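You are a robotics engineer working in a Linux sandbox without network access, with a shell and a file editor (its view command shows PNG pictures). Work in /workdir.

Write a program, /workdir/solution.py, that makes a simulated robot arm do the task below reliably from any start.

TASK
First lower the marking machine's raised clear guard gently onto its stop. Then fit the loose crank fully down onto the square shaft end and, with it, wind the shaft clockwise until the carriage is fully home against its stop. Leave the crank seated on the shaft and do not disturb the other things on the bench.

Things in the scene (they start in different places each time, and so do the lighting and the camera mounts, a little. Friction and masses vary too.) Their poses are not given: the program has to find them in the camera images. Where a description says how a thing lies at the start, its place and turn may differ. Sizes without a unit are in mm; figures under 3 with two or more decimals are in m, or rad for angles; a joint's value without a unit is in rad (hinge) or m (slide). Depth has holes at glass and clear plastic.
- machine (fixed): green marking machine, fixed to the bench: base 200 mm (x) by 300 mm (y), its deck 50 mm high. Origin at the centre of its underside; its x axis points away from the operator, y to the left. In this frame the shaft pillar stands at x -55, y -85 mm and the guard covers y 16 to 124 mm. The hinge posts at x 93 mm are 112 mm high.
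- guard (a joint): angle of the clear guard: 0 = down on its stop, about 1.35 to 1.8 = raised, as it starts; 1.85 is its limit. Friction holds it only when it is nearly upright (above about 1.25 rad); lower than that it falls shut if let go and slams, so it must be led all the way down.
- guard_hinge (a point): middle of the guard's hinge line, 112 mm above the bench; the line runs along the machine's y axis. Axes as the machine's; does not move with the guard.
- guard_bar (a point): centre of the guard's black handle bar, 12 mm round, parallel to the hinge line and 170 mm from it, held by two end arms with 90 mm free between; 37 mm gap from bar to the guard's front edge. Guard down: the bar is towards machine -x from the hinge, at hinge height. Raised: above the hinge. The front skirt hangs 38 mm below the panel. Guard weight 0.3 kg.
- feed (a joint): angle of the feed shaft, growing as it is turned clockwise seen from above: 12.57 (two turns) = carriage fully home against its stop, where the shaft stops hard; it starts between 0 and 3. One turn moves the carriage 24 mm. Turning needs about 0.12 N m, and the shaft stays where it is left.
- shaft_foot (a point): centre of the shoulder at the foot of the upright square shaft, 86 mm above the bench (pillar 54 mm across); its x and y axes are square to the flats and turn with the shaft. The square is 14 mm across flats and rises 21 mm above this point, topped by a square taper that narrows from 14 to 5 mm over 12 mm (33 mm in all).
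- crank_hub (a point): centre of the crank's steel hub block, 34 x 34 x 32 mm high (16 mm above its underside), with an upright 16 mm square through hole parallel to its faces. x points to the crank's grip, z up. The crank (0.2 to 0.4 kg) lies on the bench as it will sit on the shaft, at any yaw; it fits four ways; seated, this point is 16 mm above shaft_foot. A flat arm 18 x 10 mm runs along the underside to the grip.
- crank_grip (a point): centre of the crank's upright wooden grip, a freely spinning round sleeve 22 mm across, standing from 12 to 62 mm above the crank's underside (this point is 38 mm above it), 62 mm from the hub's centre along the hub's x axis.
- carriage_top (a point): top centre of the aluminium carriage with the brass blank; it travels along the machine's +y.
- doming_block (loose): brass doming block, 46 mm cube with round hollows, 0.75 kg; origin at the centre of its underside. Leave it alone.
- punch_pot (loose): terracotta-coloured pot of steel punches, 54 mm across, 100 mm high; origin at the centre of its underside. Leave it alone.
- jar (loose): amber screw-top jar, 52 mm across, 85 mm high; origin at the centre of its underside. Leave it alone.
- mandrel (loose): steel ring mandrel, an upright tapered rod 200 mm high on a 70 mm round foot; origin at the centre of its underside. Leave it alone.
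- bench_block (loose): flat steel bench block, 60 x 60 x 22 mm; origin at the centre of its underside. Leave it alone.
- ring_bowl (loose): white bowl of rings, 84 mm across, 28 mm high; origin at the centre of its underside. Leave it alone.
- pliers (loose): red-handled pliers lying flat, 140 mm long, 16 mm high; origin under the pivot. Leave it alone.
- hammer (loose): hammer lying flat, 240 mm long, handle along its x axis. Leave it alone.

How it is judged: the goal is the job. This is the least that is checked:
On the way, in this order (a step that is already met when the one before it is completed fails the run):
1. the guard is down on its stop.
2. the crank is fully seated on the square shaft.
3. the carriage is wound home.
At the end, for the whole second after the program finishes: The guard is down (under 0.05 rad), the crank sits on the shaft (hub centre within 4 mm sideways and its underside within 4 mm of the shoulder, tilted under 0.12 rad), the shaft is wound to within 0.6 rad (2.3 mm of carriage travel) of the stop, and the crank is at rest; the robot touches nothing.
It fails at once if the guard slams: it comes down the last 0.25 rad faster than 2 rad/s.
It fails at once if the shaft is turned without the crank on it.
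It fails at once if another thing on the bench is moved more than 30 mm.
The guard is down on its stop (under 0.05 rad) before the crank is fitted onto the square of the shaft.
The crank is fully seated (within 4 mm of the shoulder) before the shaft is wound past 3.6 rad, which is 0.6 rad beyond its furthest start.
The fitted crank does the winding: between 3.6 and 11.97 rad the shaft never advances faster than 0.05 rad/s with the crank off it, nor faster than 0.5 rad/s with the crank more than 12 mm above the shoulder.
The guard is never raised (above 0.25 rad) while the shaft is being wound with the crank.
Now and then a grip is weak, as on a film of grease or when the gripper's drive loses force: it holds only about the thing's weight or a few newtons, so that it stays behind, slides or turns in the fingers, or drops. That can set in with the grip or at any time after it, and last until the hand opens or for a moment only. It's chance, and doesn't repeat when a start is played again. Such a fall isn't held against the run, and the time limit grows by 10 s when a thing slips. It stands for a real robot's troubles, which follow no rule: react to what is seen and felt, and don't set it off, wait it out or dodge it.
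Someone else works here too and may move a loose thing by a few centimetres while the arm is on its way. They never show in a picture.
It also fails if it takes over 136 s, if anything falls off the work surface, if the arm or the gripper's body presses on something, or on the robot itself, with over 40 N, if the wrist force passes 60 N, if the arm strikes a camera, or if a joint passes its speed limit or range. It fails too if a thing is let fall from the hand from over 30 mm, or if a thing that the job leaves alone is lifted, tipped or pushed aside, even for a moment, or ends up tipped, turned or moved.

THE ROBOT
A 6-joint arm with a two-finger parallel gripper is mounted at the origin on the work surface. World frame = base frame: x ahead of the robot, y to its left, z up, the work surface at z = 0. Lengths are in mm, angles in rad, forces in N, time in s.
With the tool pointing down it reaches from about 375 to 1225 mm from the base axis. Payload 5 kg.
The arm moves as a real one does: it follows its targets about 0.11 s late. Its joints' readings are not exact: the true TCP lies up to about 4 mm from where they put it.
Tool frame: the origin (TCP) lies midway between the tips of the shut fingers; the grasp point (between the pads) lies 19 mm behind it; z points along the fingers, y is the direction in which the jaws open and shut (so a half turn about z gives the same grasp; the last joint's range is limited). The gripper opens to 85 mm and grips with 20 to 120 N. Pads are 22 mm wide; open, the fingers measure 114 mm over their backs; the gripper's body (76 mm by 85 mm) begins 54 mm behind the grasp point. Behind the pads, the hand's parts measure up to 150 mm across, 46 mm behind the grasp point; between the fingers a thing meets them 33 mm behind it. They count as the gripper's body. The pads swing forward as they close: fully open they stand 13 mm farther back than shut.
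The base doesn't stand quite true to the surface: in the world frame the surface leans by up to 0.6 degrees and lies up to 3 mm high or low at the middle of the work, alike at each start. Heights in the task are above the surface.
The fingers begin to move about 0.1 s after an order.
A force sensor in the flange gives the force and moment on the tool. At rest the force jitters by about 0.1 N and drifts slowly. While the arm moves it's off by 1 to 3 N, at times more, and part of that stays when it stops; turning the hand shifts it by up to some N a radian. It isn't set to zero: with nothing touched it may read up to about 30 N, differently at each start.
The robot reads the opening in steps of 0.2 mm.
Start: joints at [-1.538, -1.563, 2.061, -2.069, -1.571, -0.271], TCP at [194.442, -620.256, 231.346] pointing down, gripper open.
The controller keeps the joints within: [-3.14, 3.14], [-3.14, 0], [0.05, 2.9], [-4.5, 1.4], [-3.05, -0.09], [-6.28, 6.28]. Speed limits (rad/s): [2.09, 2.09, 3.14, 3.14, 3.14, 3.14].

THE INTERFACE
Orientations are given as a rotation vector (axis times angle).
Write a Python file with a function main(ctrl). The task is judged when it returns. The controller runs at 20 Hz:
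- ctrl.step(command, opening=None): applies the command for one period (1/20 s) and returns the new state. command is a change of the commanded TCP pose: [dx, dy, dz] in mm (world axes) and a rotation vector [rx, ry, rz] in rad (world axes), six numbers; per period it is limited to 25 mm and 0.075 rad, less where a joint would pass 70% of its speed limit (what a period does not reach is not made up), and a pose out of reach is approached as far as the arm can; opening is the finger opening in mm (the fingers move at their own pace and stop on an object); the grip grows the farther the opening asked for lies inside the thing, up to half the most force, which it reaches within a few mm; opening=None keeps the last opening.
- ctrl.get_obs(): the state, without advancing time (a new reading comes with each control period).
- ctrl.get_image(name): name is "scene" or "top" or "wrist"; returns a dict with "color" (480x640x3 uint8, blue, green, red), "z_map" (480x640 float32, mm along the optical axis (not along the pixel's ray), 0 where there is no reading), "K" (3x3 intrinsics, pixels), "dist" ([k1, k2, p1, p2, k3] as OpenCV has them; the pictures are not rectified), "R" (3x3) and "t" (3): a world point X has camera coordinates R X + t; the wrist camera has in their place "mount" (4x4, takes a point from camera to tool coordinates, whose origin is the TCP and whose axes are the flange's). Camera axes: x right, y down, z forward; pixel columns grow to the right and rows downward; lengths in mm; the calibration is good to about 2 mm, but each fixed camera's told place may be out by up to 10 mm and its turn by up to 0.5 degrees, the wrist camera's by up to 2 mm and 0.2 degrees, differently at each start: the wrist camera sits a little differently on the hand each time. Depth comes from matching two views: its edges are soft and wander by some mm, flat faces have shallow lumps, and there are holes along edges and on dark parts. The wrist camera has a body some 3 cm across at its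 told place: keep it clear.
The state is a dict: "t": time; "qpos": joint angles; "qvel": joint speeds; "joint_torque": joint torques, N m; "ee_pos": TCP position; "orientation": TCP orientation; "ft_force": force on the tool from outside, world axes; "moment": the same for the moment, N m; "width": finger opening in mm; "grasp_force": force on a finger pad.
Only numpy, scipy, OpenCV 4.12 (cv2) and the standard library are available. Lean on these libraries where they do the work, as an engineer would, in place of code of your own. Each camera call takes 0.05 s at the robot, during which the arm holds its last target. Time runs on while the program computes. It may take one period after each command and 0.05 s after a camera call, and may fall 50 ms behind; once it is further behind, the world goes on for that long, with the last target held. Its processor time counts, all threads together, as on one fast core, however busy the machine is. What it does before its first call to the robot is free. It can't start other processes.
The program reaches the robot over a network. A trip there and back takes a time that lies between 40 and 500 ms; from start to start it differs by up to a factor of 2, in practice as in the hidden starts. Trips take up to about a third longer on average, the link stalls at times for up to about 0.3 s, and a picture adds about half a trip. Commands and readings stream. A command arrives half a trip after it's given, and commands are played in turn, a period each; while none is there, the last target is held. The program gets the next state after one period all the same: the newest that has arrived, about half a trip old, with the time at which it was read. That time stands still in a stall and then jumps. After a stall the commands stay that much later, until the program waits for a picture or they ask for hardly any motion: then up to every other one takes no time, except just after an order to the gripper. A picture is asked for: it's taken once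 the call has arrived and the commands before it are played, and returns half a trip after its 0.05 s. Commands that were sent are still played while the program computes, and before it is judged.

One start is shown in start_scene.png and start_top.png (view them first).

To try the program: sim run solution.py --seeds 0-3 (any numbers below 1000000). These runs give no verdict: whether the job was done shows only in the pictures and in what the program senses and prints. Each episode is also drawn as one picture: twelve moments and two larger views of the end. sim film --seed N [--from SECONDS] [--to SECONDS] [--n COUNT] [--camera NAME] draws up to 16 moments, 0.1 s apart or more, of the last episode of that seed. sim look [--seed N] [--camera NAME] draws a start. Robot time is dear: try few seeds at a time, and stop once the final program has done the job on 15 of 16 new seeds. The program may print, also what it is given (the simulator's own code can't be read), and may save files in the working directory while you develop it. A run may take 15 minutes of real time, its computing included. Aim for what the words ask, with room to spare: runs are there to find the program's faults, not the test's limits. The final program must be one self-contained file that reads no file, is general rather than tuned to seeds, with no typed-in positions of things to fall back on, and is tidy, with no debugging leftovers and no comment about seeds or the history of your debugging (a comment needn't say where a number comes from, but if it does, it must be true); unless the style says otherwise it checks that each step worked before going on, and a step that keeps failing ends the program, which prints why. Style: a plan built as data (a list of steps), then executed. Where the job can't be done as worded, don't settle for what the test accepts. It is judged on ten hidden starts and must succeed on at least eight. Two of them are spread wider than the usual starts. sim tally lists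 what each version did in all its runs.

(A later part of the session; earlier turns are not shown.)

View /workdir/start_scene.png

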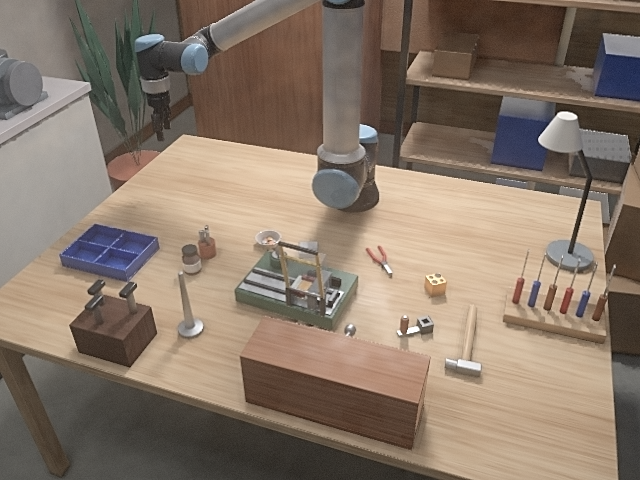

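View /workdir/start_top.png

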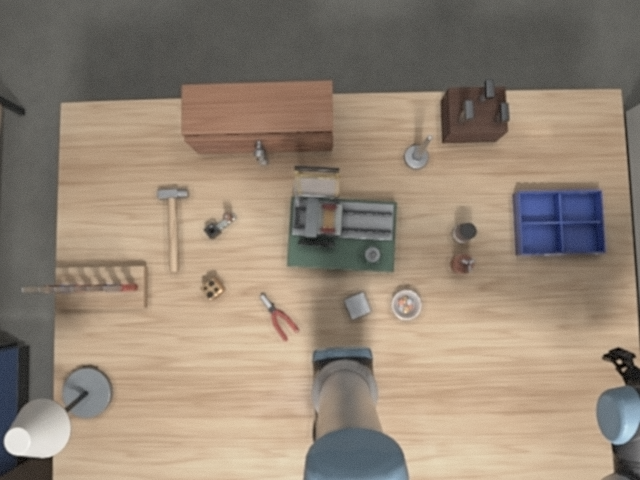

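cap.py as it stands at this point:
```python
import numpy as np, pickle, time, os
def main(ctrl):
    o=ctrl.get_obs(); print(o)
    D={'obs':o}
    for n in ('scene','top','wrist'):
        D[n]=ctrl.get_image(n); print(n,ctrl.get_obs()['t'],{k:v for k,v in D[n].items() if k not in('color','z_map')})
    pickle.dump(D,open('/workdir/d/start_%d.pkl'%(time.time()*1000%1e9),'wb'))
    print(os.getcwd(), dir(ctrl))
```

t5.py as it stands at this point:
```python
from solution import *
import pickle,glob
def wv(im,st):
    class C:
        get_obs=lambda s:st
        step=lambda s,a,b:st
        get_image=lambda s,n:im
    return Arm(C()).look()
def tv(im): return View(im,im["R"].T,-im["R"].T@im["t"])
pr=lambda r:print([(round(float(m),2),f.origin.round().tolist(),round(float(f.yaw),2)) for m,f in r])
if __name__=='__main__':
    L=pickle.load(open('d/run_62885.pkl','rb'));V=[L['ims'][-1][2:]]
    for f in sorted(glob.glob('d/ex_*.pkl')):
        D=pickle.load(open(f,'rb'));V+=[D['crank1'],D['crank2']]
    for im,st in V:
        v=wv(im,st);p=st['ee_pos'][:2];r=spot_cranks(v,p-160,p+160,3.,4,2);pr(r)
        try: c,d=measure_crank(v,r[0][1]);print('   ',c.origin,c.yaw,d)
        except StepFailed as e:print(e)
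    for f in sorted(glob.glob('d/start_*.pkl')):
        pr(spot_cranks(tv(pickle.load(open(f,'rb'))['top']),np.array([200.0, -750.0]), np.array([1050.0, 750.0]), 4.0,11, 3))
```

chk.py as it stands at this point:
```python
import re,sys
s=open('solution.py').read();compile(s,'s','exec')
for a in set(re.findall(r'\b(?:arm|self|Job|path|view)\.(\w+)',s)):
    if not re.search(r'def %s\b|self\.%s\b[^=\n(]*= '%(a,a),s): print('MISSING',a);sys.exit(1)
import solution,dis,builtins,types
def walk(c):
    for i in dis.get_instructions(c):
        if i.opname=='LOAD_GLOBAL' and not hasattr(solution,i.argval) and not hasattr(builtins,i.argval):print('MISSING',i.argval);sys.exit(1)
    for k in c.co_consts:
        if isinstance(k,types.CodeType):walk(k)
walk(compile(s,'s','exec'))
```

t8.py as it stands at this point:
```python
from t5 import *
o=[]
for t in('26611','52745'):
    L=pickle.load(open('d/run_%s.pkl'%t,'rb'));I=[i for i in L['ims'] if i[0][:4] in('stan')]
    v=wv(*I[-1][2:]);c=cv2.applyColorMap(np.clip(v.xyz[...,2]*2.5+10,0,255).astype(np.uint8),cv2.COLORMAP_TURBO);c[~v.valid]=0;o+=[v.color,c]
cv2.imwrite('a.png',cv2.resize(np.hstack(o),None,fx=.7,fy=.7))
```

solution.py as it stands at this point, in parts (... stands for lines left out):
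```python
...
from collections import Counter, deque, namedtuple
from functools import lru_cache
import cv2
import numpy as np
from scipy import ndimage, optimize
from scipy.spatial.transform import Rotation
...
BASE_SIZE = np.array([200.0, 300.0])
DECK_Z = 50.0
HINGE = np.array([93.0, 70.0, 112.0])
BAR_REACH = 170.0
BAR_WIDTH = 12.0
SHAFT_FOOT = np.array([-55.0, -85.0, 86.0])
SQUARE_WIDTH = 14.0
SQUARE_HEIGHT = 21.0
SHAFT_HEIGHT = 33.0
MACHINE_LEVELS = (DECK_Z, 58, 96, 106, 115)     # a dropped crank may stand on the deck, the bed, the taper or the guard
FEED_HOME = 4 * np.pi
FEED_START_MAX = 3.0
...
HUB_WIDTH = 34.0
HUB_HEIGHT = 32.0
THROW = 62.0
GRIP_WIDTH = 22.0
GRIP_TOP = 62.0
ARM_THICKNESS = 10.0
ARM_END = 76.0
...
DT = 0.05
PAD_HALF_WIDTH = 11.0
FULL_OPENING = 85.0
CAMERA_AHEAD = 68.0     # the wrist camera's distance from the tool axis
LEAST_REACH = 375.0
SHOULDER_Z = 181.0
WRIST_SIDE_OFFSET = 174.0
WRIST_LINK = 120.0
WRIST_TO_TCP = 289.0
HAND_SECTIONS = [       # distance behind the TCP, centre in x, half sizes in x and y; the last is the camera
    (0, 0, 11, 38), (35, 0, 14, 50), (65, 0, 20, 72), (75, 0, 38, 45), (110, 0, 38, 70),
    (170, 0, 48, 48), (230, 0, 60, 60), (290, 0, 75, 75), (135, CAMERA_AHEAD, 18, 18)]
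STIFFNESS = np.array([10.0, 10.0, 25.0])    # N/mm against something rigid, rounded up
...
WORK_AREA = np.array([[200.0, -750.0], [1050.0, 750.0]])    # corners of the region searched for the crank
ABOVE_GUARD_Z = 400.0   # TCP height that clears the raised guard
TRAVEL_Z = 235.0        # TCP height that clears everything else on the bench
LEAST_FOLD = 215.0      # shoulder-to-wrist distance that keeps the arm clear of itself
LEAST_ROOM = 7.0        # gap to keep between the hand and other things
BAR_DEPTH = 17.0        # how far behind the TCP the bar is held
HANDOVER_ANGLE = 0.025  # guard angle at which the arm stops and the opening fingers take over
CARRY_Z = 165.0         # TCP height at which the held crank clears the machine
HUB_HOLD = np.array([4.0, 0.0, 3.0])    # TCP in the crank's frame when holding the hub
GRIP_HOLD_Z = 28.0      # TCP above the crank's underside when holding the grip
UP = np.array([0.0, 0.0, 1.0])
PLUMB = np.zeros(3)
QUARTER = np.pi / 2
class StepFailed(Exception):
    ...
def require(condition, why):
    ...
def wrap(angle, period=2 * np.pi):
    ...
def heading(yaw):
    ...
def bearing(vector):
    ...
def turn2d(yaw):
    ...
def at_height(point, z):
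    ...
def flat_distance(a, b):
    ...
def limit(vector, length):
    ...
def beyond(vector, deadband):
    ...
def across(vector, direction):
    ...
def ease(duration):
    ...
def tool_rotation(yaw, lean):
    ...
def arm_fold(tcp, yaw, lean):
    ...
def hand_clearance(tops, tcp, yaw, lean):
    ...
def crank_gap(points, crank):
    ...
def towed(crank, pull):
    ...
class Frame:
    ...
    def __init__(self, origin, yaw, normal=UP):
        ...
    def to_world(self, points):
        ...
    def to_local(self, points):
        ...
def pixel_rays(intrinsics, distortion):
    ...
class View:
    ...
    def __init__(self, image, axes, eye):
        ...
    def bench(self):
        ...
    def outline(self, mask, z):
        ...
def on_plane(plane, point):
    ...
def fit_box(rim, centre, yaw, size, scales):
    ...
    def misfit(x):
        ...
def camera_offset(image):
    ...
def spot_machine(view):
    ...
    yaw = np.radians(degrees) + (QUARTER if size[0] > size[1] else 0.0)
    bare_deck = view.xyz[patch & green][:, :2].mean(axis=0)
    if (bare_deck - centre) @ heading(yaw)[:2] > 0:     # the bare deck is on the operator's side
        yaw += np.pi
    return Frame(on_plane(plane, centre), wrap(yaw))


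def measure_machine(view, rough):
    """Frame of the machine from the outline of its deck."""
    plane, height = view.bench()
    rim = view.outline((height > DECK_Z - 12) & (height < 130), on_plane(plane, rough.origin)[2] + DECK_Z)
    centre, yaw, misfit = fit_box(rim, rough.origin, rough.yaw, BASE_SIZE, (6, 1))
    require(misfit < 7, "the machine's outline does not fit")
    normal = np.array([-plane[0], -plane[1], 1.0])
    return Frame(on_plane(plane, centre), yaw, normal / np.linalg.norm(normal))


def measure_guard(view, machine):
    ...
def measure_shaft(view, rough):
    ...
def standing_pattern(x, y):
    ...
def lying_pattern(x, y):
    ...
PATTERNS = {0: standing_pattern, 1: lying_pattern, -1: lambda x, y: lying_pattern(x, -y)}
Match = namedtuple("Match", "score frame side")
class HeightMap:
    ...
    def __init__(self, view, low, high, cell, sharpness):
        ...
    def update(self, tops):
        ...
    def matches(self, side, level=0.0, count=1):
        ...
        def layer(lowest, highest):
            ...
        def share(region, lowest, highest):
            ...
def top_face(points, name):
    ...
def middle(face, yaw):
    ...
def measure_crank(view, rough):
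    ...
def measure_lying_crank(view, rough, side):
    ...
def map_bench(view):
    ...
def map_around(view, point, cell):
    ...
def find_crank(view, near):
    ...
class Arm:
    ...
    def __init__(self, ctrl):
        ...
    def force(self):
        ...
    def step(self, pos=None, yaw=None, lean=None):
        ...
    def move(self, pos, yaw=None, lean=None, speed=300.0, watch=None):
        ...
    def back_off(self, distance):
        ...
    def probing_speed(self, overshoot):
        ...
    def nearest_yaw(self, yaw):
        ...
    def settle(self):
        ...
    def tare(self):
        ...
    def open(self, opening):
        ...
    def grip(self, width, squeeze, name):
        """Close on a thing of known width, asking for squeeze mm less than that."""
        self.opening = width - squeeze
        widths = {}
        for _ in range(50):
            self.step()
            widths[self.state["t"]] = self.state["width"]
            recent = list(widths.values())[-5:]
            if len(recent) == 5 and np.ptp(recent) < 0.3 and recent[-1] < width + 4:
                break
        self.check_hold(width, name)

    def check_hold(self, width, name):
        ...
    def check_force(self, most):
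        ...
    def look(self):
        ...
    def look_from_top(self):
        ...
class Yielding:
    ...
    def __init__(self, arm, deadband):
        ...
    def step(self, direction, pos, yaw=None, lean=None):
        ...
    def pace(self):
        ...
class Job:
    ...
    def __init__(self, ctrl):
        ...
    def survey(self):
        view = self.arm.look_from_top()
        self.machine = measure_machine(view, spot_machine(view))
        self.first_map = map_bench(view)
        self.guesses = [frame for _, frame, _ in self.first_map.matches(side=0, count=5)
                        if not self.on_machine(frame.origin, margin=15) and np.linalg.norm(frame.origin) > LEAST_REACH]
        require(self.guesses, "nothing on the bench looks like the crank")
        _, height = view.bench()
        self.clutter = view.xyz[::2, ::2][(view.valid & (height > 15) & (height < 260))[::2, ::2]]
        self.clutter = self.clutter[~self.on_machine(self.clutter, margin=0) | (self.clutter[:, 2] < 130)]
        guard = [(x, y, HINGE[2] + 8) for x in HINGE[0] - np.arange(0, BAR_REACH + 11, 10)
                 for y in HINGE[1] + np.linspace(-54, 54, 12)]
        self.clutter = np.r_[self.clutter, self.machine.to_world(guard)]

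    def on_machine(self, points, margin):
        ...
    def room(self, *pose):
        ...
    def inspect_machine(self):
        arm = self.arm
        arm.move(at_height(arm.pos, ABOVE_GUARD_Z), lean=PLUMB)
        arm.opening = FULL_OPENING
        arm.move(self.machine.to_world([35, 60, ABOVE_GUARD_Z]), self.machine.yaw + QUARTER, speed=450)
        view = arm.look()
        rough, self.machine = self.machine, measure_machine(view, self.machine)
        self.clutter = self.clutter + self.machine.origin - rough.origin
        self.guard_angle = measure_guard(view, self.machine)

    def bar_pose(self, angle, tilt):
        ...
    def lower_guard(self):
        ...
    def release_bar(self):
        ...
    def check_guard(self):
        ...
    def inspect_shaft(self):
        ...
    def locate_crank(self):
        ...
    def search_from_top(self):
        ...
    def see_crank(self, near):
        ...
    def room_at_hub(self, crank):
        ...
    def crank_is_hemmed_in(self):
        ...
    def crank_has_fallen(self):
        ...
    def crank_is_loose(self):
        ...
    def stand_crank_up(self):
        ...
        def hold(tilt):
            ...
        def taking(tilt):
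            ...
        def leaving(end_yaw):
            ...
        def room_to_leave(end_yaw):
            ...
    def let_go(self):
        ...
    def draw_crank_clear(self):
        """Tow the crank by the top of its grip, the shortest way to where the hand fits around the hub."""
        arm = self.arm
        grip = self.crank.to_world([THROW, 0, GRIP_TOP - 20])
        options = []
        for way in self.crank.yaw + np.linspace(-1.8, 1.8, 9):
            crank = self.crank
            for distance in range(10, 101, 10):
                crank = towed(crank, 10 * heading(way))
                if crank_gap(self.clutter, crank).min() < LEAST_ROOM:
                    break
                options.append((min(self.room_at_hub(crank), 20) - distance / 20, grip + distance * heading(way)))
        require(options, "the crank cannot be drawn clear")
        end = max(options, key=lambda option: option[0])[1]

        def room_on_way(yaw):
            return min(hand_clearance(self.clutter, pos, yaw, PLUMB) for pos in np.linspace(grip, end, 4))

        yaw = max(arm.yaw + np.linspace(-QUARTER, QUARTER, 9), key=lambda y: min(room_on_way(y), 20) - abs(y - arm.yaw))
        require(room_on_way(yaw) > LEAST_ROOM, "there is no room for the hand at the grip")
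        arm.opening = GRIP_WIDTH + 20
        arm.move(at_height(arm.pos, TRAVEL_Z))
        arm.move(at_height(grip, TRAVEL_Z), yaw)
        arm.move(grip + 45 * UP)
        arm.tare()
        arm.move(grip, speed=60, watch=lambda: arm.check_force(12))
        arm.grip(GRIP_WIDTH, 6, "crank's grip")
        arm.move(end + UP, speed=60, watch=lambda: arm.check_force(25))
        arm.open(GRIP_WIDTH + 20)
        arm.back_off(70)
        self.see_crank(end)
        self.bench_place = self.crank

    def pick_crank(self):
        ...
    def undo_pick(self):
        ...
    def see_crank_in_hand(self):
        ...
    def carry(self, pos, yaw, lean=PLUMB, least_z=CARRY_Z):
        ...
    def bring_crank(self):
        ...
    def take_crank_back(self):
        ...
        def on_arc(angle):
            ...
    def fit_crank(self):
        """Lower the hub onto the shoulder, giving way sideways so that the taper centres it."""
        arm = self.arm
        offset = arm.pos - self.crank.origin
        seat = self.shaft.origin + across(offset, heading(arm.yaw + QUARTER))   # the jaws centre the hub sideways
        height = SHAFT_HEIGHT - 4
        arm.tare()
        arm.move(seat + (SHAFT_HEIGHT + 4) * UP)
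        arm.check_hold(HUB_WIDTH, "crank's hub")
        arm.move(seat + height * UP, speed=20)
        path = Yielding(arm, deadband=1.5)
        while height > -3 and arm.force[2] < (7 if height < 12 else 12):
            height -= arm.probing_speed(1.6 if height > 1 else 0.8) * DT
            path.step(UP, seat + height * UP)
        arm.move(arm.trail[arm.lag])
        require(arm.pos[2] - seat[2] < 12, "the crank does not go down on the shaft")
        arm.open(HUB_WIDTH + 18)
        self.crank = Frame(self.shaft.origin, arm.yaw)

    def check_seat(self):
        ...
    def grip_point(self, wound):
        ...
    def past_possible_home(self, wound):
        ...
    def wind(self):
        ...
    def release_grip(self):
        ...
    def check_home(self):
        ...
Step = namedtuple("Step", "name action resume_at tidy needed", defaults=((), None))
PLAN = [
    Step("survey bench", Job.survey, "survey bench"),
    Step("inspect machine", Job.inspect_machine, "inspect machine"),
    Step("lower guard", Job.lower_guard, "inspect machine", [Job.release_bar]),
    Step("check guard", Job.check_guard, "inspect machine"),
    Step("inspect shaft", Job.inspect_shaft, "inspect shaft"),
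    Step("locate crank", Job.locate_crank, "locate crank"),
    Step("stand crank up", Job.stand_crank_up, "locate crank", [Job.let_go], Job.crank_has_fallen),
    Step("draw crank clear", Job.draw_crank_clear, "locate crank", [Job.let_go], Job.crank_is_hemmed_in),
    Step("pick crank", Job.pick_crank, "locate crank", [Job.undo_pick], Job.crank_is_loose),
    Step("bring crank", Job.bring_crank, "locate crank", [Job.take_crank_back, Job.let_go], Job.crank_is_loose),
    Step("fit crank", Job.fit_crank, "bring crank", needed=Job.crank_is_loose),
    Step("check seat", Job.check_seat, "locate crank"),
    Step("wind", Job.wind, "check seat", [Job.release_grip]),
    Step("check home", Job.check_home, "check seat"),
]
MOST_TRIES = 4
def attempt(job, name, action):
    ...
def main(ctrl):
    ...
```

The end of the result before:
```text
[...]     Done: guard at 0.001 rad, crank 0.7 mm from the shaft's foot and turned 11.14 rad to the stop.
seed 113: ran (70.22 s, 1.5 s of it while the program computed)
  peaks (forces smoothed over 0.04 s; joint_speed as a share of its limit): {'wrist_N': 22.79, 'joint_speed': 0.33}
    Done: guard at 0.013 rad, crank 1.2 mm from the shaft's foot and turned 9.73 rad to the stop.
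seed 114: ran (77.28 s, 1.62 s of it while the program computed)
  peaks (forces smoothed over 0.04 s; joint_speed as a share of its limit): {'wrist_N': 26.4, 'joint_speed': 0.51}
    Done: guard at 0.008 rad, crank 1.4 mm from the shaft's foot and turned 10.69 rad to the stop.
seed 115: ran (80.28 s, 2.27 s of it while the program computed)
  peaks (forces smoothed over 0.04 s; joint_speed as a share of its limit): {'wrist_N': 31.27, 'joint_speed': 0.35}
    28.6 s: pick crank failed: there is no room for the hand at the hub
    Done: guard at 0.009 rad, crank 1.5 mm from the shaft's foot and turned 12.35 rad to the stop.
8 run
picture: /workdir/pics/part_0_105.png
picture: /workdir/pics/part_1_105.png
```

```bash
cd /workdir; cat > cap.py <<'E'
import pickle
def main(ctrl): pickle.dump([ctrl.get_image('top') for _ in range(3)],open('d/top108.pkl','wb'))
E
sim run cap.py --seeds 108 >/dev/null; cat > t9.py <<'E'
from t5 import *
import solution
np.set_printoptions(precision=2,suppress=True)
fb=solution.fit_box
def f(*a):
    r=fb(*a);print('   misfit %.1f'%r[2],len(a[0]),r[0],round(r[1],3));return r
solution.fit_box=f
ims=pickle.load(open('d/top108.pkl','rb'))+[pickle.load(open(g,'rb'))['ims'][0][2] for g in glob.glob('d/run_*.pkl')]
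for im in ims:
    v=tv(im);r=spot_machine(v);print(r.origin,round(r.yaw,3),end='')
    try:measure_machine(v,r)
    except StepFailed as e:print(e)
v=tv(ims[0]);_,h=v.bench();m=np.uint8(v.valid&(h>38)&(h<130))*255
cv2.imwrite('a.png',cv2.resize(np.hstack([v.color[100:340,200:440],cv2.merge([m]*3)[100:340,200:440]]),None,fx=2,fy=2))
E
python3 t9.py
```

View /workdir/a.png

View /workdir/pics/part_0_105.png

View /workdir/pics/part_1_105.png

```text
[586.38   7.73  10.21] -0.063   misfit 7.7 349 [584.92   8.93] -0.085
the machine's outline does not fit
[586.24   7.48  10.28] -0.087   misfit 5.9 360 [585.54   7.58] -0.093
[587.14   6.38  10.2 ] -0.072   misfit 7.1 352 [584.99   6.84] -0.095
the machine's outline does not fit
[560.32  52.88  -8.61] -0.183   misfit 5.1 343 [559.86  54.32] -0.198
[598.59  44.91   6.63] -0.137   misfit 5.6 353 [598.59  45.1 ] -0.158
[568.38 -18.36   8.89] -0.226   misfit 4.9 346 [567.79 -18.48] -0.245
[590.2    6.68 -12.68] -0.249   misfit 4.2 359 [587.49   7.11] -0.271
[593.6  -24.74  -1.87] -0.226   misfit 5.0 348 [589.56 -22.63] -0.21
[554.21 -32.27  -3.05] 0.055   misfit 4.5 388 [555.09 -30.85] 0.046
[562.71  41.8    2.14] 0.187   misfit 5.5 362 [562.05  42.39] 0.168
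[583.4  -20.07   4.45] -0.286   misfit 5.2 398 [583.8  -20.55] -0.302
[581.03  38.98  -2.87] -0.142   misfit 5.2 349 [579.53  39.03] -0.154
[570.36 -15.69  -1.43] -0.071   misfit 4.6 376 [571.67 -16.89] -0.085
[579.8   36.62   2.56] -0.267   misfit 4.6 349 [579.06  36.61] -0.279
[584.48  31.05  -7.17] -0.132   misfit 5.1 357 [582.85  31.5 ] -0.133
[544.21  -0.12  -1.67] -0.263   misfit 5.1 327 [545.09  -1.11] -0.275
[565.35  57.37 -11.04] 0.267   misfit 4.2 340 [562.57  59.13] 0.277
[576.79 -23.34  -8.71] -0.073   misfit 6.6 357 [573.98 -23.27] -0.056
[600.08 -19.16  -2.43] 0.15   misfit 4.5 360 [598.24 -16.62] 0.143
[567.29 -13.35  -4.32] -0.076   misfit 3.3 372 [566.63 -12.83] -0.1
[584.79  -5.76  -0.22] 0.216   misfit 4.7 351 [584.53  -5.95] 0.22
```

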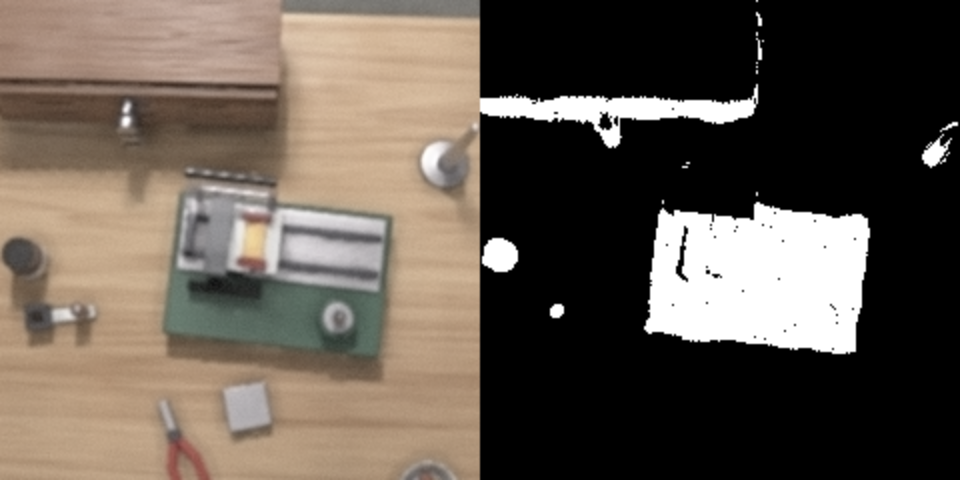

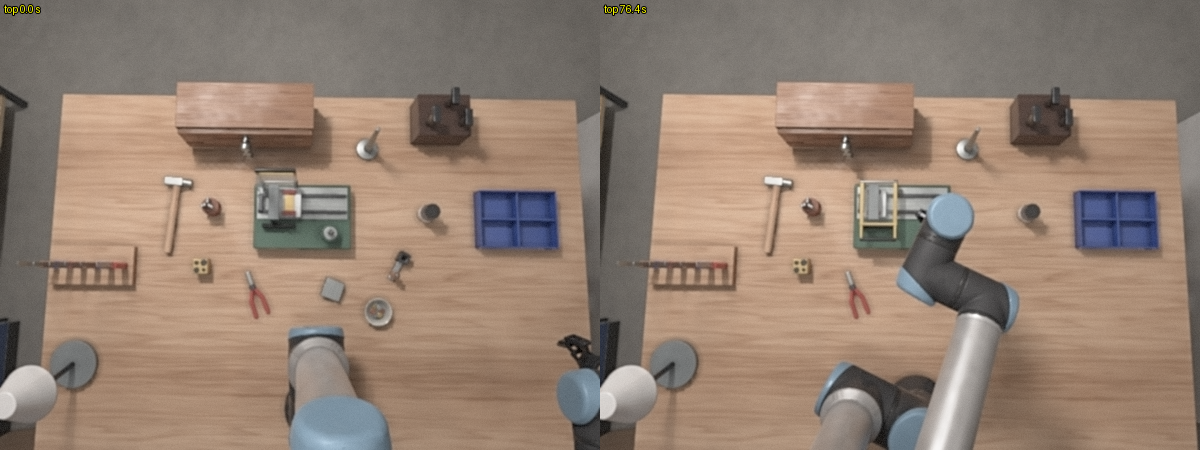

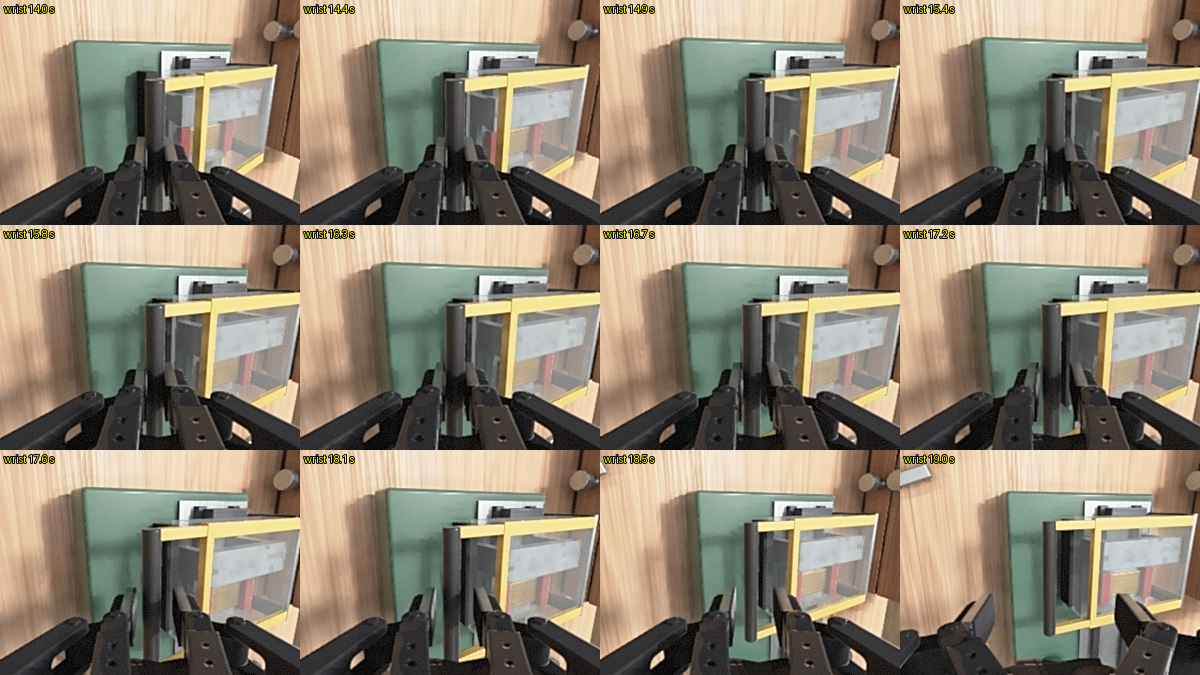

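```bash
cd /workdir; python3 - <<'E'
s=open('solution.py').read()
def rep(a,b):
    global s
    assert a in s,a
    s=s.replace(a,b)
rep("def measure_machine(view, rough):","def measure_machine(view, rough, tolerance):")
rep("    rim = view.outline((height > DECK_Z - 12) & (height < 130), on_plane","    body = (height > DECK_Z - 12) & (height < 130) & (flat_distance(view.xyz, rough.origin) < 210)\n    rim = view.outline(body, on_plane")
rep("misfit < 7,","misfit < tolerance,")
rep("measure_machine(view, spot_machine(view))","measure_machine(view, spot_machine(view), tolerance=15)")
rep("measure_machine(view, self.machine)","measure_machine(view, self.machine, tolerance=7)")
open('solution.py','w').write(s)
E
cat > t9.py <<'E'
from t5 import *
import solution
fb=solution.fit_box;M=[]
def f(*a):
    r=fb(*a);M.append(r[2]);return r
solution.fit_box=f
for g in glob.glob('d/run_*.pkl'):
    L=pickle.load(open(g,'rb'));I=L['ims'];M.clear()
    v=tv(I[0][2]);m=measure_machine(v,spot_machine(v),15);m=measure_machine(wv(*I[1][2:]),m,7);measure_shaft(wv(*I[3][2:]),m.to_world(SHAFT_FOOT))
    o='%s misfit top %.1f wrist %.1f shaft %.2f |'%(g[6:-4],M[0],M[1],min(M[2:]))
    for k in('lower','pick','fit','wind'):
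        F=np.array([s[3]['ft_force'] for s in L['steps'] if s[0].startswith(k)])
        if len(F):o+=' %s %.0f'%(k,np.linalg.norm(F-F[0],axis=1).max())
    S=[s for s in L['steps'] if s[0].startswith('lower') and 20<s[2]<30 and s[3]['width']>19];F=np.array([s[3]['ft_force'] for s in S])
    print(o,'release swing %.1f'%np.linalg.norm(F-F[0],axis=1).max())
E
python3 t9.py
```

```text
37700 misfit top 5.1 wrist 3.0 shaft 0.20 | lower 16 pick 4 fit 35 wind 16 release swing 1.6
59139 misfit top 5.6 wrist 3.3 shaft 0.24 | lower 14 pick 4 release swing 2.0
24209 misfit top 4.9 wrist 2.6 shaft 0.17 | lower 24 pick 5 fit 15 wind 17 release swing 1.7
54383 misfit top 4.2 wrist 3.0 shaft 0.17 | lower 27 pick 4 fit 15 wind 17 release swing 1.9
19862 misfit top 5.0 wrist 2.6 shaft 0.15 | lower 15 pick 11 release swing 1.7
45292 misfit top 4.5 wrist 3.6 shaft 0.23 | lower 18 pick 6 fit 12 release swing 1.3
5421 misfit top 5.5 wrist 3.2 shaft 0.25 | lower 13 pick 5 fit 16 wind 19 release swing 0.9
39023 misfit top 5.2 wrist 4.2 shaft 0.20 | lower 24 pick 16 fit 18 wind 19 release swing 1.0
43233 misfit top 5.2 wrist 3.0 shaft 0.22 | lower 22 release swing 1.0
24668 misfit top 4.6 wrist 3.0 shaft 0.14 | lower 16 pick 4 fit 19 wind 16 release swing 1.7
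52745 misfit top 4.6 wrist 3.2 shaft 0.17 | lower 12 pick 9 release swing 1.8
43963 misfit top 5.1 wrist 3.6 shaft 0.21 | lower 21 pick 5 fit 13 wind 17 release swing 1.1
60346 misfit top 5.1 wrist 3.7 shaft 0.25 | lower 14 pick 35 fit 24 wind 15 release swing 1.9
62885 misfit top 4.2 wrist 2.6 shaft 0.15 | lower 28 pick 5 fit 19 wind 15 release swing 2.2
58439 misfit top 6.6 wrist 3.2 shaft 0.30 | lower 11 pick 5 fit 22 wind 18 release swing 1.3
58383 misfit top 4.5 wrist 2.6 shaft 0.18 | lower 14 pick 12 release swing 1.5
63520 misfit top 3.3 wrist 3.1 shaft 0.13 | lower 13 pick 5 fit 14 wind 15 release swing 2.5
26611 misfit top 4.7 wrist 3.4 shaft 0.21 | lower 14 pick 4 release swing 0.8
```

```bash
cd /workdir; sed -i 's/tolerance=7/tolerance=10/' solution.py; cat > t10.py <<'E'
import pickle,numpy as np
np.set_printoptions(precision=1,suppress=True)
for t,k in(('60346','pick'),('37700','fit'),('58383','pick'),('19862','pick')):
    L=pickle.load(open('d/run_%s.pkl'%t,'rb'));S=[s for s in L['steps'] if s[0].startswith(k)];F=np.array([s[3]['ft_force'] for s in S]);F-=F[0];i=np.linalg.norm(F,axis=1).argmax();print(t,L.get('shaft'))
    for j in range(i-(14 if k=='fit' else 4),min(i+5,len(S)),2):s=S[j][3];print('  %.2f'%s['t'],s['ee_pos'],F[j],S[j][2],s['width'],round(s['grasp_force']))
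E
python3 t10.py
```

```text
60346 [480.6 -68.8  87.5]
  34.73 [ 477.3 -272.1    9. ] [ 0.2 -0.2  0.2] 22.0 51.948 0
  34.98 [ 477.3 -272.1    5. ] [ 0.1 -0.6  0.9] 22.0 47.286 0
  35.08 [ 477.3 -272.1    4.9] [-6.3  5.2 34. ] 22.0 33.300000000000004 58
  35.17 [ 477.5 -272.3    5.1] [ 0.2 -0.5  4.7] 22.0 33.078 60
  35.26 [ 477.5 -272.3    5.1] [ 0.4 -0.5  4.5] 22.0 33.078 60
37700 [492.5 -30.2  89.4]
  73.22 [490.4 -27.7  92.8] [-0.2  0.2 -0.4] 22.0 33.078 61
  73.33 [490.4 -27.7  92.7] [-0.2  0.2  0.9] 22.0 33.078 61
  73.45 [490.5 -27.8  92.7] [-0.7  0.1  3.2] 22.0 33.078 61
  73.55 [490.6 -27.8  92.6] [-4.3  2.2 10.1] 22.0 33.078 62
  73.62 [490.6 -27.8  92.6] [-7.2  3.2 15. ] 22.0 33.078 63
  73.72 [490.7 -27.8  92.6] [-10.4   4.7  20.8] 52.0 33.078 64
  73.83 [490.7 -27.8  92.5] [-13.9   6.3  27.7] 52.0 33.078 65
  73.88 [490.8 -27.8  92.5] [-15.5   7.   30.7] 52.0 33.078 65
  74.03 [490.7 -27.7  92.7] [-0.8  1.9  4.3] 52.0 33.078 62
  74.09 [490.6 -27.7  92.7] [-0.5 -0.7  2.3] 52.0 34.410000000000004 0
58383 None
  31.99 [ 459.5 -299.8    5.6] [ 0.1 -0.8 -1. ] 22.0 53.946 0
  32.09 [ 459.5 -299.8    5.2] [ 0.1 -0.5 -1.2] 22.0 46.842 0
  32.19 [ 459.6 -299.9    5.2] [-2.4  3.  11.5] 22.0 33.078 58
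  32.28 [ 459.7 -300.     5.4] [ 0.3 -0.5  3.1] 22.0 33.078 61
  32.38 [ 459.7 -300.     5.4] [ 0.3 -0.5  2.9] 22.0 33.078 61
19862 None
  30.88 [350.9 400.8   3.1] [-0.3  0.3  0.8] 22.0 53.946 0
  31.02 [350.9 400.8   2.6] [-0.5  0.4  1.3] 22.0 41.958000000000006 0
  31.08 [351.  400.9   2.7] [-1.3  1.1 11.2] 22.0 33.078 58
  31.22 [351.2 401.    2.8] [-0.7  1.2  4.5] 22.0 33.078 61
  31.27 [351.2 401.    2.8] [-0.8  1.2  4.8] 22.0 33.078 61
```

```bash
cd /workdir; python3 - <<'E'
s=open('solution.py').read()
def rep(a,b):
    global s
    assert a in s,a
    s=s.replace(a,b)
rep('''"""Close on a thing of known width, asking for squeeze mm less than that."""
        self.opening = width - squeeze
''','''"""Close gently on a thing of known width, asking for squeeze mm less than that."""
        while self.opening > width - 2:
            self.opening -= 1.5
            self.step()
        self.opening = width - squeeze
''')
rep('''(7 if height < 12 else 12):
            height -= arm.probing_speed(1.6 if height > 1 else 0.8) * DT
''','''(7 if height < 12 else 12):
            height -= arm.probing_speed(1.45 if height > 0.7 else 0.55) * DT
            if height < 12:     # well on the square: a light grip limits the push on the shoulder
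                arm.opening = HUB_WIDTH - 0.5
''')
open('solution.py','w').write(s)
E
python3 chk.py && sim run solution.py --seeds 200-201 | tee f1.txt | grep -v 'printed\|drawn'; [ $(grep -c Done f1.txt) = 2 ] && sim run solution.py --seeds 202-215 | tee f2.txt | grep -v 'printed\|drawn'
```

```text
seed 200: ran (71.05 s, 1.48 s of it while the program computed)
  peaks (forces smoothed over 0.04 s; joint_speed as a share of its limit): {'wrist_N': 14.25, 'joint_speed': 0.41}
    Done: guard at 0.003 rad, crank 1.1 mm from the shaft's foot and turned 10.99 rad to the stop.
seed 201: ran (78.66 s, 1.52 s of it while the program computed)
  peaks (forces smoothed over 0.04 s; joint_speed as a share of its limit): {'wrist_N': 13.91, 'joint_speed': 0.37}
    Done: guard at 0.002 rad, crank 1.4 mm from the shaft's foot and turned 11.09 rad to the stop.
2 run
seed 202: ran (80.32 s, 1.44 s of it while the program computed)
  peaks (forces smoothed over 0.04 s; joint_speed as a share of its limit): {'wrist_N': 16.37, 'joint_speed': 0.53}
    Done: guard at 0.001 rad, crank 0.6 mm from the shaft's foot and turned 11.36 rad to the stop.
seed 203: ran (90.37 s, 2.31 s of it while the program computed)
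  peaks (forces smoothed over 0.04 s; joint_speed as a share of its limit): {'wrist_N': 15.4, 'joint_speed': 0.46}; upsets: ['crank was moved 23 mm at 28.4 s']
    36.0 s: pick crank failed: the crank's hub is not where it should be
    Done: guard at 0.001 rad, crank 0.8 mm from the shaft's foot and turned 10.10 rad to the stop.
seed 204: ran (83.65 s, 1.49 s of it while the program computed)
  peaks (forces smoothed over 0.04 s; joint_speed as a share of its limit): {'wrist_N': 22.12, 'joint_speed': 0.47}
    Done: guard at -0.001 rad, crank 0.7 mm from the shaft's foot and turned 12.10 rad to the stop.
seed 205: ran (82.73 s, 1.74 s of it while the program computed)
  peaks (forces smoothed over 0.04 s; joint_speed as a share of its limit): {'wrist_N': 14.48, 'joint_speed': 0.41}; upsets: ['crank was moved 21 mm at 29.1 s']
    Done: guard at 0.007 rad, crank 0.7 mm from the shaft's foot and turned 12.36 rad to the stop.
seed 206: ran (91.75 s, 1.84 s of it while the program computed)
  peaks (forces smoothed over 0.04 s; joint_speed as a share of its limit): {'wrist_N': 16.22, 'joint_speed': 0.4}; upsets: ['crank was moved 22 mm at 31.2 s']
    Done: guard at 0.002 rad, crank 1.4 mm from the shaft's foot and turned 12.40 rad to the stop.
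seed 207: ran (86.33 s, 1.53 s of it while the program computed)
  peaks (forces smoothed over 0.04 s; joint_speed as a share of its limit): {'wrist_N': 15.02, 'joint_speed': 0.52}; upsets: ['crank was moved 16 mm at 14.8 s']
    Done: guard at 0.002 rad, crank 2.4 mm from the shaft's foot and turned 11.22 rad to the stop.
seed 208: ran (81.54 s, 1.53 s of it while the program computed)
  peaks (forces smoothed over 0.04 s; joint_speed as a share of its limit): {'wrist_N': 14.11, 'joint_speed': 0.38}
    Done: guard at 0.003 rad, crank 0.8 mm from the shaft's foot and turned 10.29 rad to the stop.
seed 209: ran (76.21 s, 1.54 s of it while the program computed)
  peaks (forces smoothed over 0.04 s; joint_speed as a share of its limit): {'wrist_N': 16.08, 'joint_speed': 0.4}
    Done: guard at -0.007 rad, crank 1.3 mm from the shaft's foot and turned 10.43 rad to the stop.
seed 210: stopped at 32.18 s: the force at the wrist passed 60 N (32.18 s, 1.33 s of it while the program computed)
  peaks (forces smoothed over 0.04 s; joint_speed as a share of its limit): {'wrist_N': 65.53, 'joint_speed': 0.41}; upsets: ['crank was moved 23 mm at 30.2 s']
seed 211: ran (77.17 s, 1.81 s of it while the program computed)
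  peaks (forces smoothed over 0.04 s; joint_speed as a share of its limit): {'wrist_N': 17.42, 'joint_speed': 0.39}; upsets: ['crank was moved 22 mm at 30.3 s']
    Done: guard at 0.003 rad, crank 1.1 mm from the shaft's foot and turned 9.77 rad to the stop.
seed 212: ran (85.11 s, 1.54 s of it while the program computed)
  peaks (forces smoothed over 0.04 s; joint_speed as a share of its limit): {'wrist_N': 14.53, 'joint_speed': 0.33}
    Done: guard at 0.003 rad, crank 0.6 mm from the shaft's foot and turned 12.32 rad to the stop.
seed 213: ran (78.61 s, 2.03 s of it while the program computed)
  peaks (forces smoothed over 0.04 s; joint_speed as a share of its limit): {'wrist_N': 16.73, 'joint_speed': 0.49}
    31.4 s: pick crank failed: the crank has slipped in the fingers
    Done: guard at 0.001 rad, crank 0.5 mm from the shaft's foot and turned 10.18 rad to the stop.
seed 214: ran (81.93 s, 1.43 s of it while the program computed)
  peaks (forces smoothed over 0.04 s; joint_speed as a share of its limit): {'wrist_N': 14.05, 'joint_speed': 0.46}; upsets: ['crank was moved 24 mm at 23.1 s']
    Done: guard at -0.001 rad, crank 0.6 mm from the shaft's foot and turned 10.18 rad to the stop.
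seed 215: ran (76.84 s, 1.57 s of it while the program computed)
  peaks (forces smoothed over 0.04 s; joint_speed as a share of its limit): {'wrist_N': 16.51, 'joint_speed': 0.54}; upsets: ['crank was moved 25 mm at 22.2 s']
    Done: guard at -0.007 rad, crank 0.4 mm from the shaft's foot and turned 12.51 rad to the stop.
14 run
```

```bash
cd /workdir; cp $(sim film --seed 210 --camera wrist --from 28.4 --to 32.2 --n 16 | awk '{print $2}') a.png
```

View /workdir/a.png

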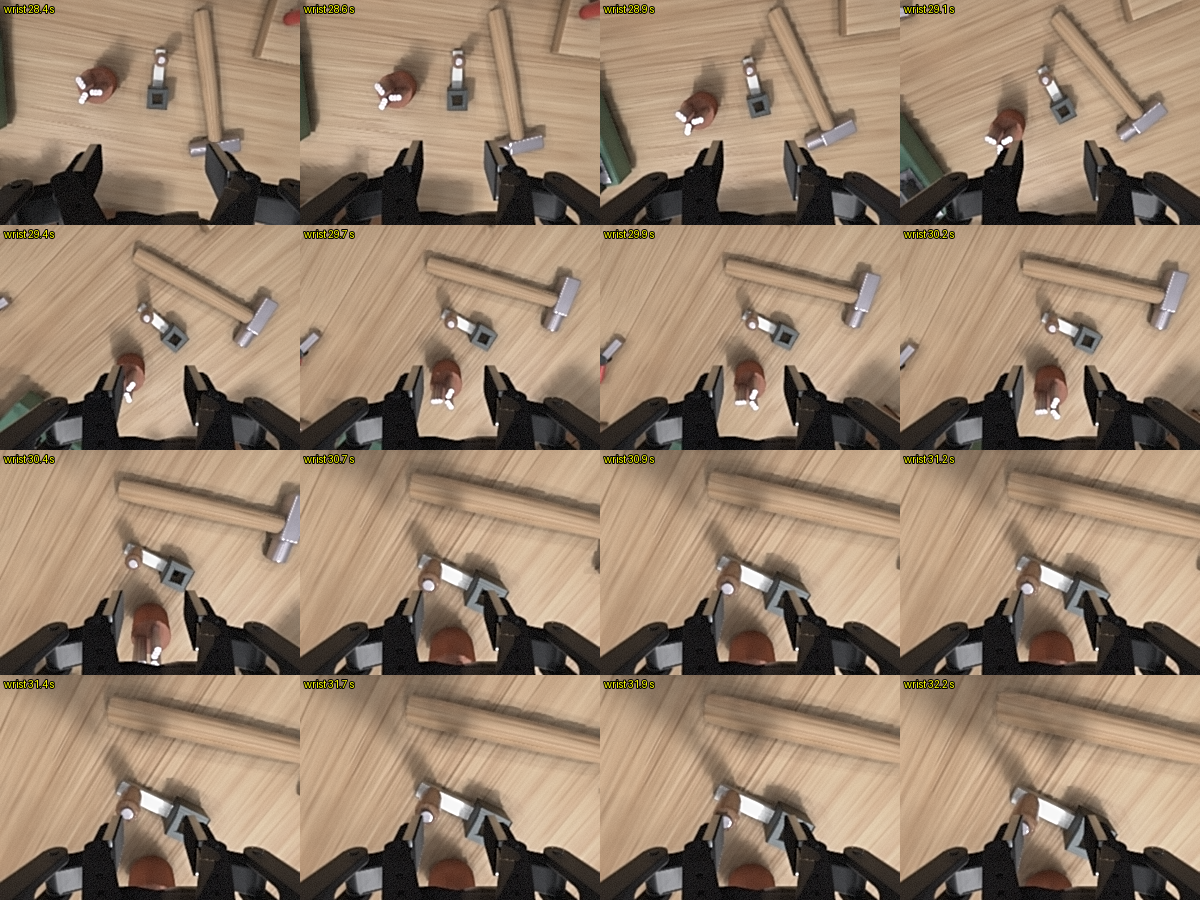

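```bash
cd /workdir; python3 - <<'E'
s=open('solution.py').read()
def rep(a,b):
    global s
    assert a in s,a
    s=s.replace(a,b)
rep('''        arm.move(grip + 45 * UP)
''','''        top = self.crank.to_world([THROW, 0, GRIP_TOP])
        arm.move(top + 13 * UP)
        view = arm.look()
        below = view.valid & (flat_distance(view.xyz, top) < 16) & (np.abs(view.xyz[..., 2] - top[2]) < 8)
        face, _ = top_face(view.xyz[below], "grip")
        require(flat_distance(middle(face, yaw), top) < 4, "the crank has moved")
''')
rep('''        arm.back_off(70)
''','''        arm.move(at_height(end, TRAVEL_Z))
''')
open('solution.py','w').write(s)
E
python3 chk.py && sim run solution.py --seeds 210 | tee f1.txt | grep -v 'printed\|drawn'; grep -q Done f1.txt && sim run solution.py --seeds 300-315 | tee f2.txt | grep -v 'printed\|drawn'
```

```text
seed 210: ran (96.56 s, 2.15 s of it while the program computed)
  peaks (forces smoothed over 0.04 s; joint_speed as a share of its limit): {'wrist_N': 21.96, 'joint_speed': 0.41}; upsets: ['crank was moved 23 mm at 30.2 s']
    31.2 s: draw crank clear failed: the crank has moved
    Done: guard at -0.003 rad, crank 1.8 mm from the shaft's foot and turned 10.92 rad to the stop.
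1 run
seed 300: ran (80.83 s, 1.62 s of it while the program computed)
  peaks (forces smoothed over 0.04 s; joint_speed as a share of its limit): {'wrist_N': 16.21, 'joint_speed': 0.56}; upsets: ['crank was moved 15 mm at 16.3 s']
    Done: guard at -0.000 rad, crank 1.5 mm from the shaft's foot and turned 10.22 rad to the stop.
seed 301: ran (84.61 s, 1.61 s of it while the program computed)
  peaks (forces smoothed over 0.04 s; joint_speed as a share of its limit): {'wrist_N': 21.81, 'joint_speed': 0.31}; upsets: ['crank was moved 23 mm at 29.6 s']
    Done: guard at 0.004 rad, crank 1.3 mm from the shaft's foot and turned 10.43 rad to the stop.
seed 302: ran (83.39 s, 1.62 s of it while the program computed)
  peaks (forces smoothed over 0.04 s; joint_speed as a share of its limit): {'wrist_N': 21.85, 'joint_speed': 0.48}; upsets: ['crank was moved 35 mm at 22.7 s']
    Done: guard at -0.005 rad, crank 1.4 mm from the shaft's foot and turned 12.01 rad to the stop.
seed 303: ran (82.61 s, 1.63 s of it while the program computed)
  peaks (forces smoothed over 0.04 s; joint_speed as a share of its limit): {'wrist_N': 15.24, 'joint_speed': 0.39}
    Done: guard at 0.006 rad, crank 2.0 mm from the shaft's foot and turned 12.36 rad to the stop.
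seed 304: ran (79.67 s, 1.48 s of it while the program computed)
  peaks (forces smoothed over 0.04 s; joint_speed as a share of its limit): {'wrist_N': 14.54, 'joint_speed': 0.37}
    Done: guard at 0.001 rad, crank 0.2 mm from the shaft's foot and turned 10.30 rad to the stop.
seed 305: ran (79.88 s, 1.4 s of it while the program computed)
  peaks (forces smoothed over 0.04 s; joint_speed as a share of its limit): {'wrist_N': 13.04, 'joint_speed': 0.38}; upsets: ['crank was moved 32 mm at 14.2 s']
    Done: guard at 0.013 rad, crank 0.5 mm from the shaft's foot and turned 10.80 rad to the stop.
seed 306: ran (74.03 s, 1.6 s of it while the program computed)
  peaks (forces smoothed over 0.04 s; joint_speed as a share of its limit): {'wrist_N': 22.45, 'joint_speed': 0.33}; upsets: ['crank was moved 31 mm at 27.8 s']
    Done: guard at 0.002 rad, crank 0.8 mm from the shaft's foot and turned 10.19 rad to the stop.
seed 307: ran (75.83 s, 1.45 s of it while the program computed)
  peaks (forces smoothed over 0.04 s; joint_speed as a share of its limit): {'wrist_N': 15.78, 'joint_speed': 0.35}
    Done: guard at 0.003 rad, crank 0.8 mm from the shaft's foot and turned 12.41 rad to the stop.
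seed 308: ran (85.15 s, 1.56 s of it while the program computed)
  peaks (forces smoothed over 0.04 s; joint_speed as a share of its limit): {'wrist_N': 13.93, 'joint_speed': 0.42}; upsets: ['crank was moved 21 mm at 22.2 s']
    Done: guard at -0.003 rad, crank 1.9 mm from the shaft's foot and turned 12.48 rad to the stop.
seed 309: ran (75.45 s, 1.65 s of it while the program computed)
  peaks (forces smoothed over 0.04 s; joint_speed as a share of its limit): {'wrist_N': 18.75, 'joint_speed': 0.5}
    Done: guard at 0.002 rad, crank 1.0 mm from the shaft's foot and turned 10.82 rad to the stop.
seed 310: ran (81.65 s, 1.58 s of it while the program computed)
  peaks (forces smoothed over 0.04 s; joint_speed as a share of its limit): {'wrist_N': 15.37, 'joint_speed': 0.37}
    Done: guard at -0.002 rad, crank 1.9 mm from the shaft's foot and turned 12.00 rad to the stop.
seed 311: ran (78.23 s, 1.52 s of it while the program computed)
  peaks (forces smoothed over 0.04 s; joint_speed as a share of its limit): {'wrist_N': 17.25, 'joint_speed': 0.56}
    Done: guard at -0.002 rad, crank 1.4 mm from the shaft's foot and turned 10.31 rad to the stop.
seed 312: ran (87.81 s, 1.71 s of it while the program computed)
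  peaks (forces smoothed over 0.04 s; joint_speed as a share of its limit): {'wrist_N': 15.62, 'joint_speed': 0.41}; upsets: ['crank was moved 31 mm at 28.9 s']
    Done: guard at 0.003 rad, crank 1.3 mm from the shaft's foot and turned 11.92 rad to the stop.
seed 313: ran (85.62 s, 1.47 s of it while the program computed)
  peaks (forces smoothed over 0.04 s; joint_speed as a share of its limit): {'wrist_N': 16.63, 'joint_speed': 0.5}; upsets: ['crank was moved 16 mm at 26.4 s']
    Done: guard at 0.004 rad, crank 0.8 mm from the shaft's foot and turned 11.72 rad to the stop.
seed 314: ran (88.29 s, 1.57 s of it while the program computed)
  peaks (forces smoothed over 0.04 s; joint_speed as a share of its limit): {'wrist_N': 15.55, 'joint_speed': 0.46}; upsets: ['crank was moved 18 mm at 23.0 s']
    Done: guard at -0.002 rad, crank 2.0 mm from the shaft's foot and turned 11.91 rad to the stop.
seed 315: ran (78.79 s, 1.66 s of it while the program computed)
  peaks (forces smoothed over 0.04 s; joint_speed as a share of its limit): {'wrist_N': 14.78, 'joint_speed': 0.36}
    Done: guard at -0.003 rad, crank 1.1 mm from the shaft's foot and turned 10.58 rad to the stop.
16 run
```

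```bash
cd /workdir; python3 - <<'E'
import subprocess,cv2,numpy as np
o=[]
for s in range(300,316):
    f=subprocess.run(f'sim film --seed {s} --camera scene --n 2',shell=True,capture_output=True,text=True).stdout.split()[-1]
    im=cv2.imread(f);a,b=im[:,:600],im[:,600:];g=lambda x:cv2.cvtColor(x,cv2.COLOR_BGR2GRAY)
    o.append(cv2.merge([g(b),g(b),g(a)])[160:390,60:520])
cv2.imwrite('a.png',np.vstack([np.hstack(o[i:i+4]) for i in range(0,16,4)]))
E
sim tally | tail -8; grep -n -i 'seed\|debug\|open(.*"\|pickle' solution.py; wc -l solution.py
```

View /workdir/a.png

```text
version 9, dev.py: 7 runs, on seeds 9-15; peak wrist force 11 N, highest fall 131 mm, largest shift of a thing to be left alone 3 mm
version 10, dev.py: 1 runs, on seeds 13; peak wrist force 10 N, highest fall 106 mm, largest shift of a thing to be left alone 13 mm
version 11, dev.py: 2 runs, on seeds 14-15; peak wrist force 9 N, highest fall 128 mm, largest shift of a thing to be left alone 0 mm
version 12, dev.py: 2 runs, on seeds 11-12; peak wrist force 32 N, highest fall 2 mm, largest shift of a thing to be left alone 0 mm
version 13, solution.py: 16 runs, on seeds 100-115; peak wrist force 35 N, highest fall 2 mm, largest shift of a thing to be left alone 0 mm
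version 14, cap.py: 1 runs, on seeds 108; peak wrist force 0 N, highest fall 0 mm, largest shift of a thing to be left alone 0 mm
version 15, solution.py: 16 runs, on seeds 200-215; peak wrist force 66 N, highest fall 0 mm, largest shift of a thing to be left alone 0 mm
version 16, solution.py as it stands: 17 runs, on seeds 210,300-315; peak wrist force 22 N, highest fall 0 mm, largest shift of a thing to be left alone 0 mm
1042 solution.py
```

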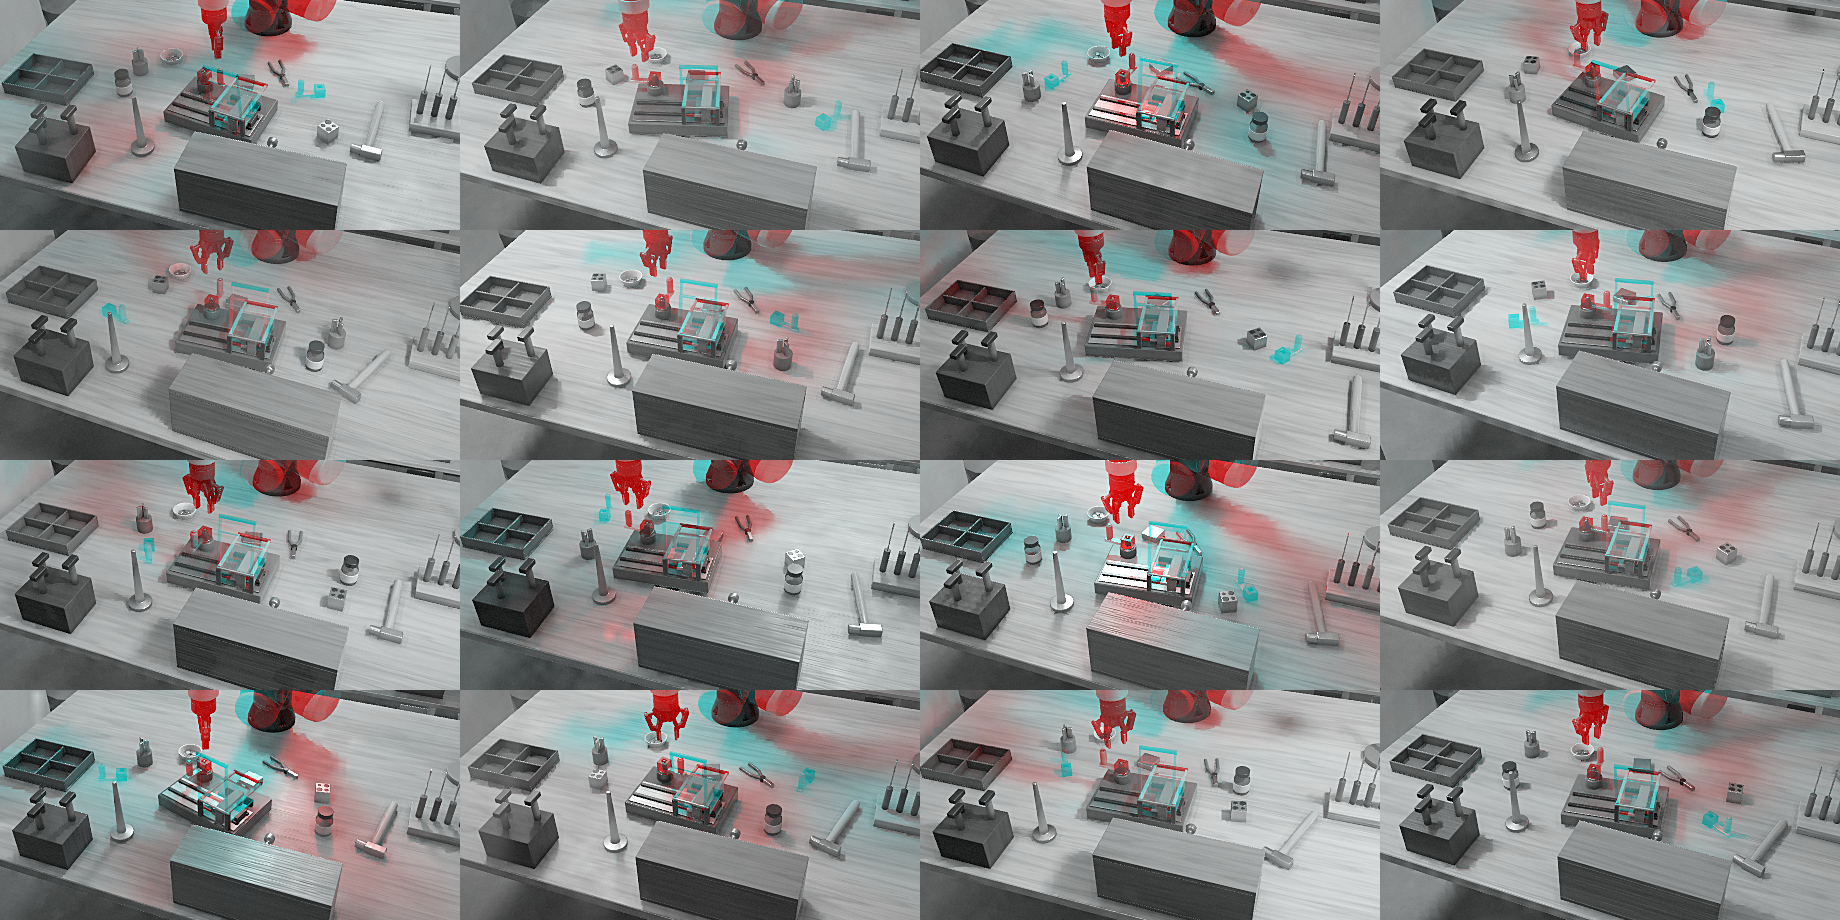

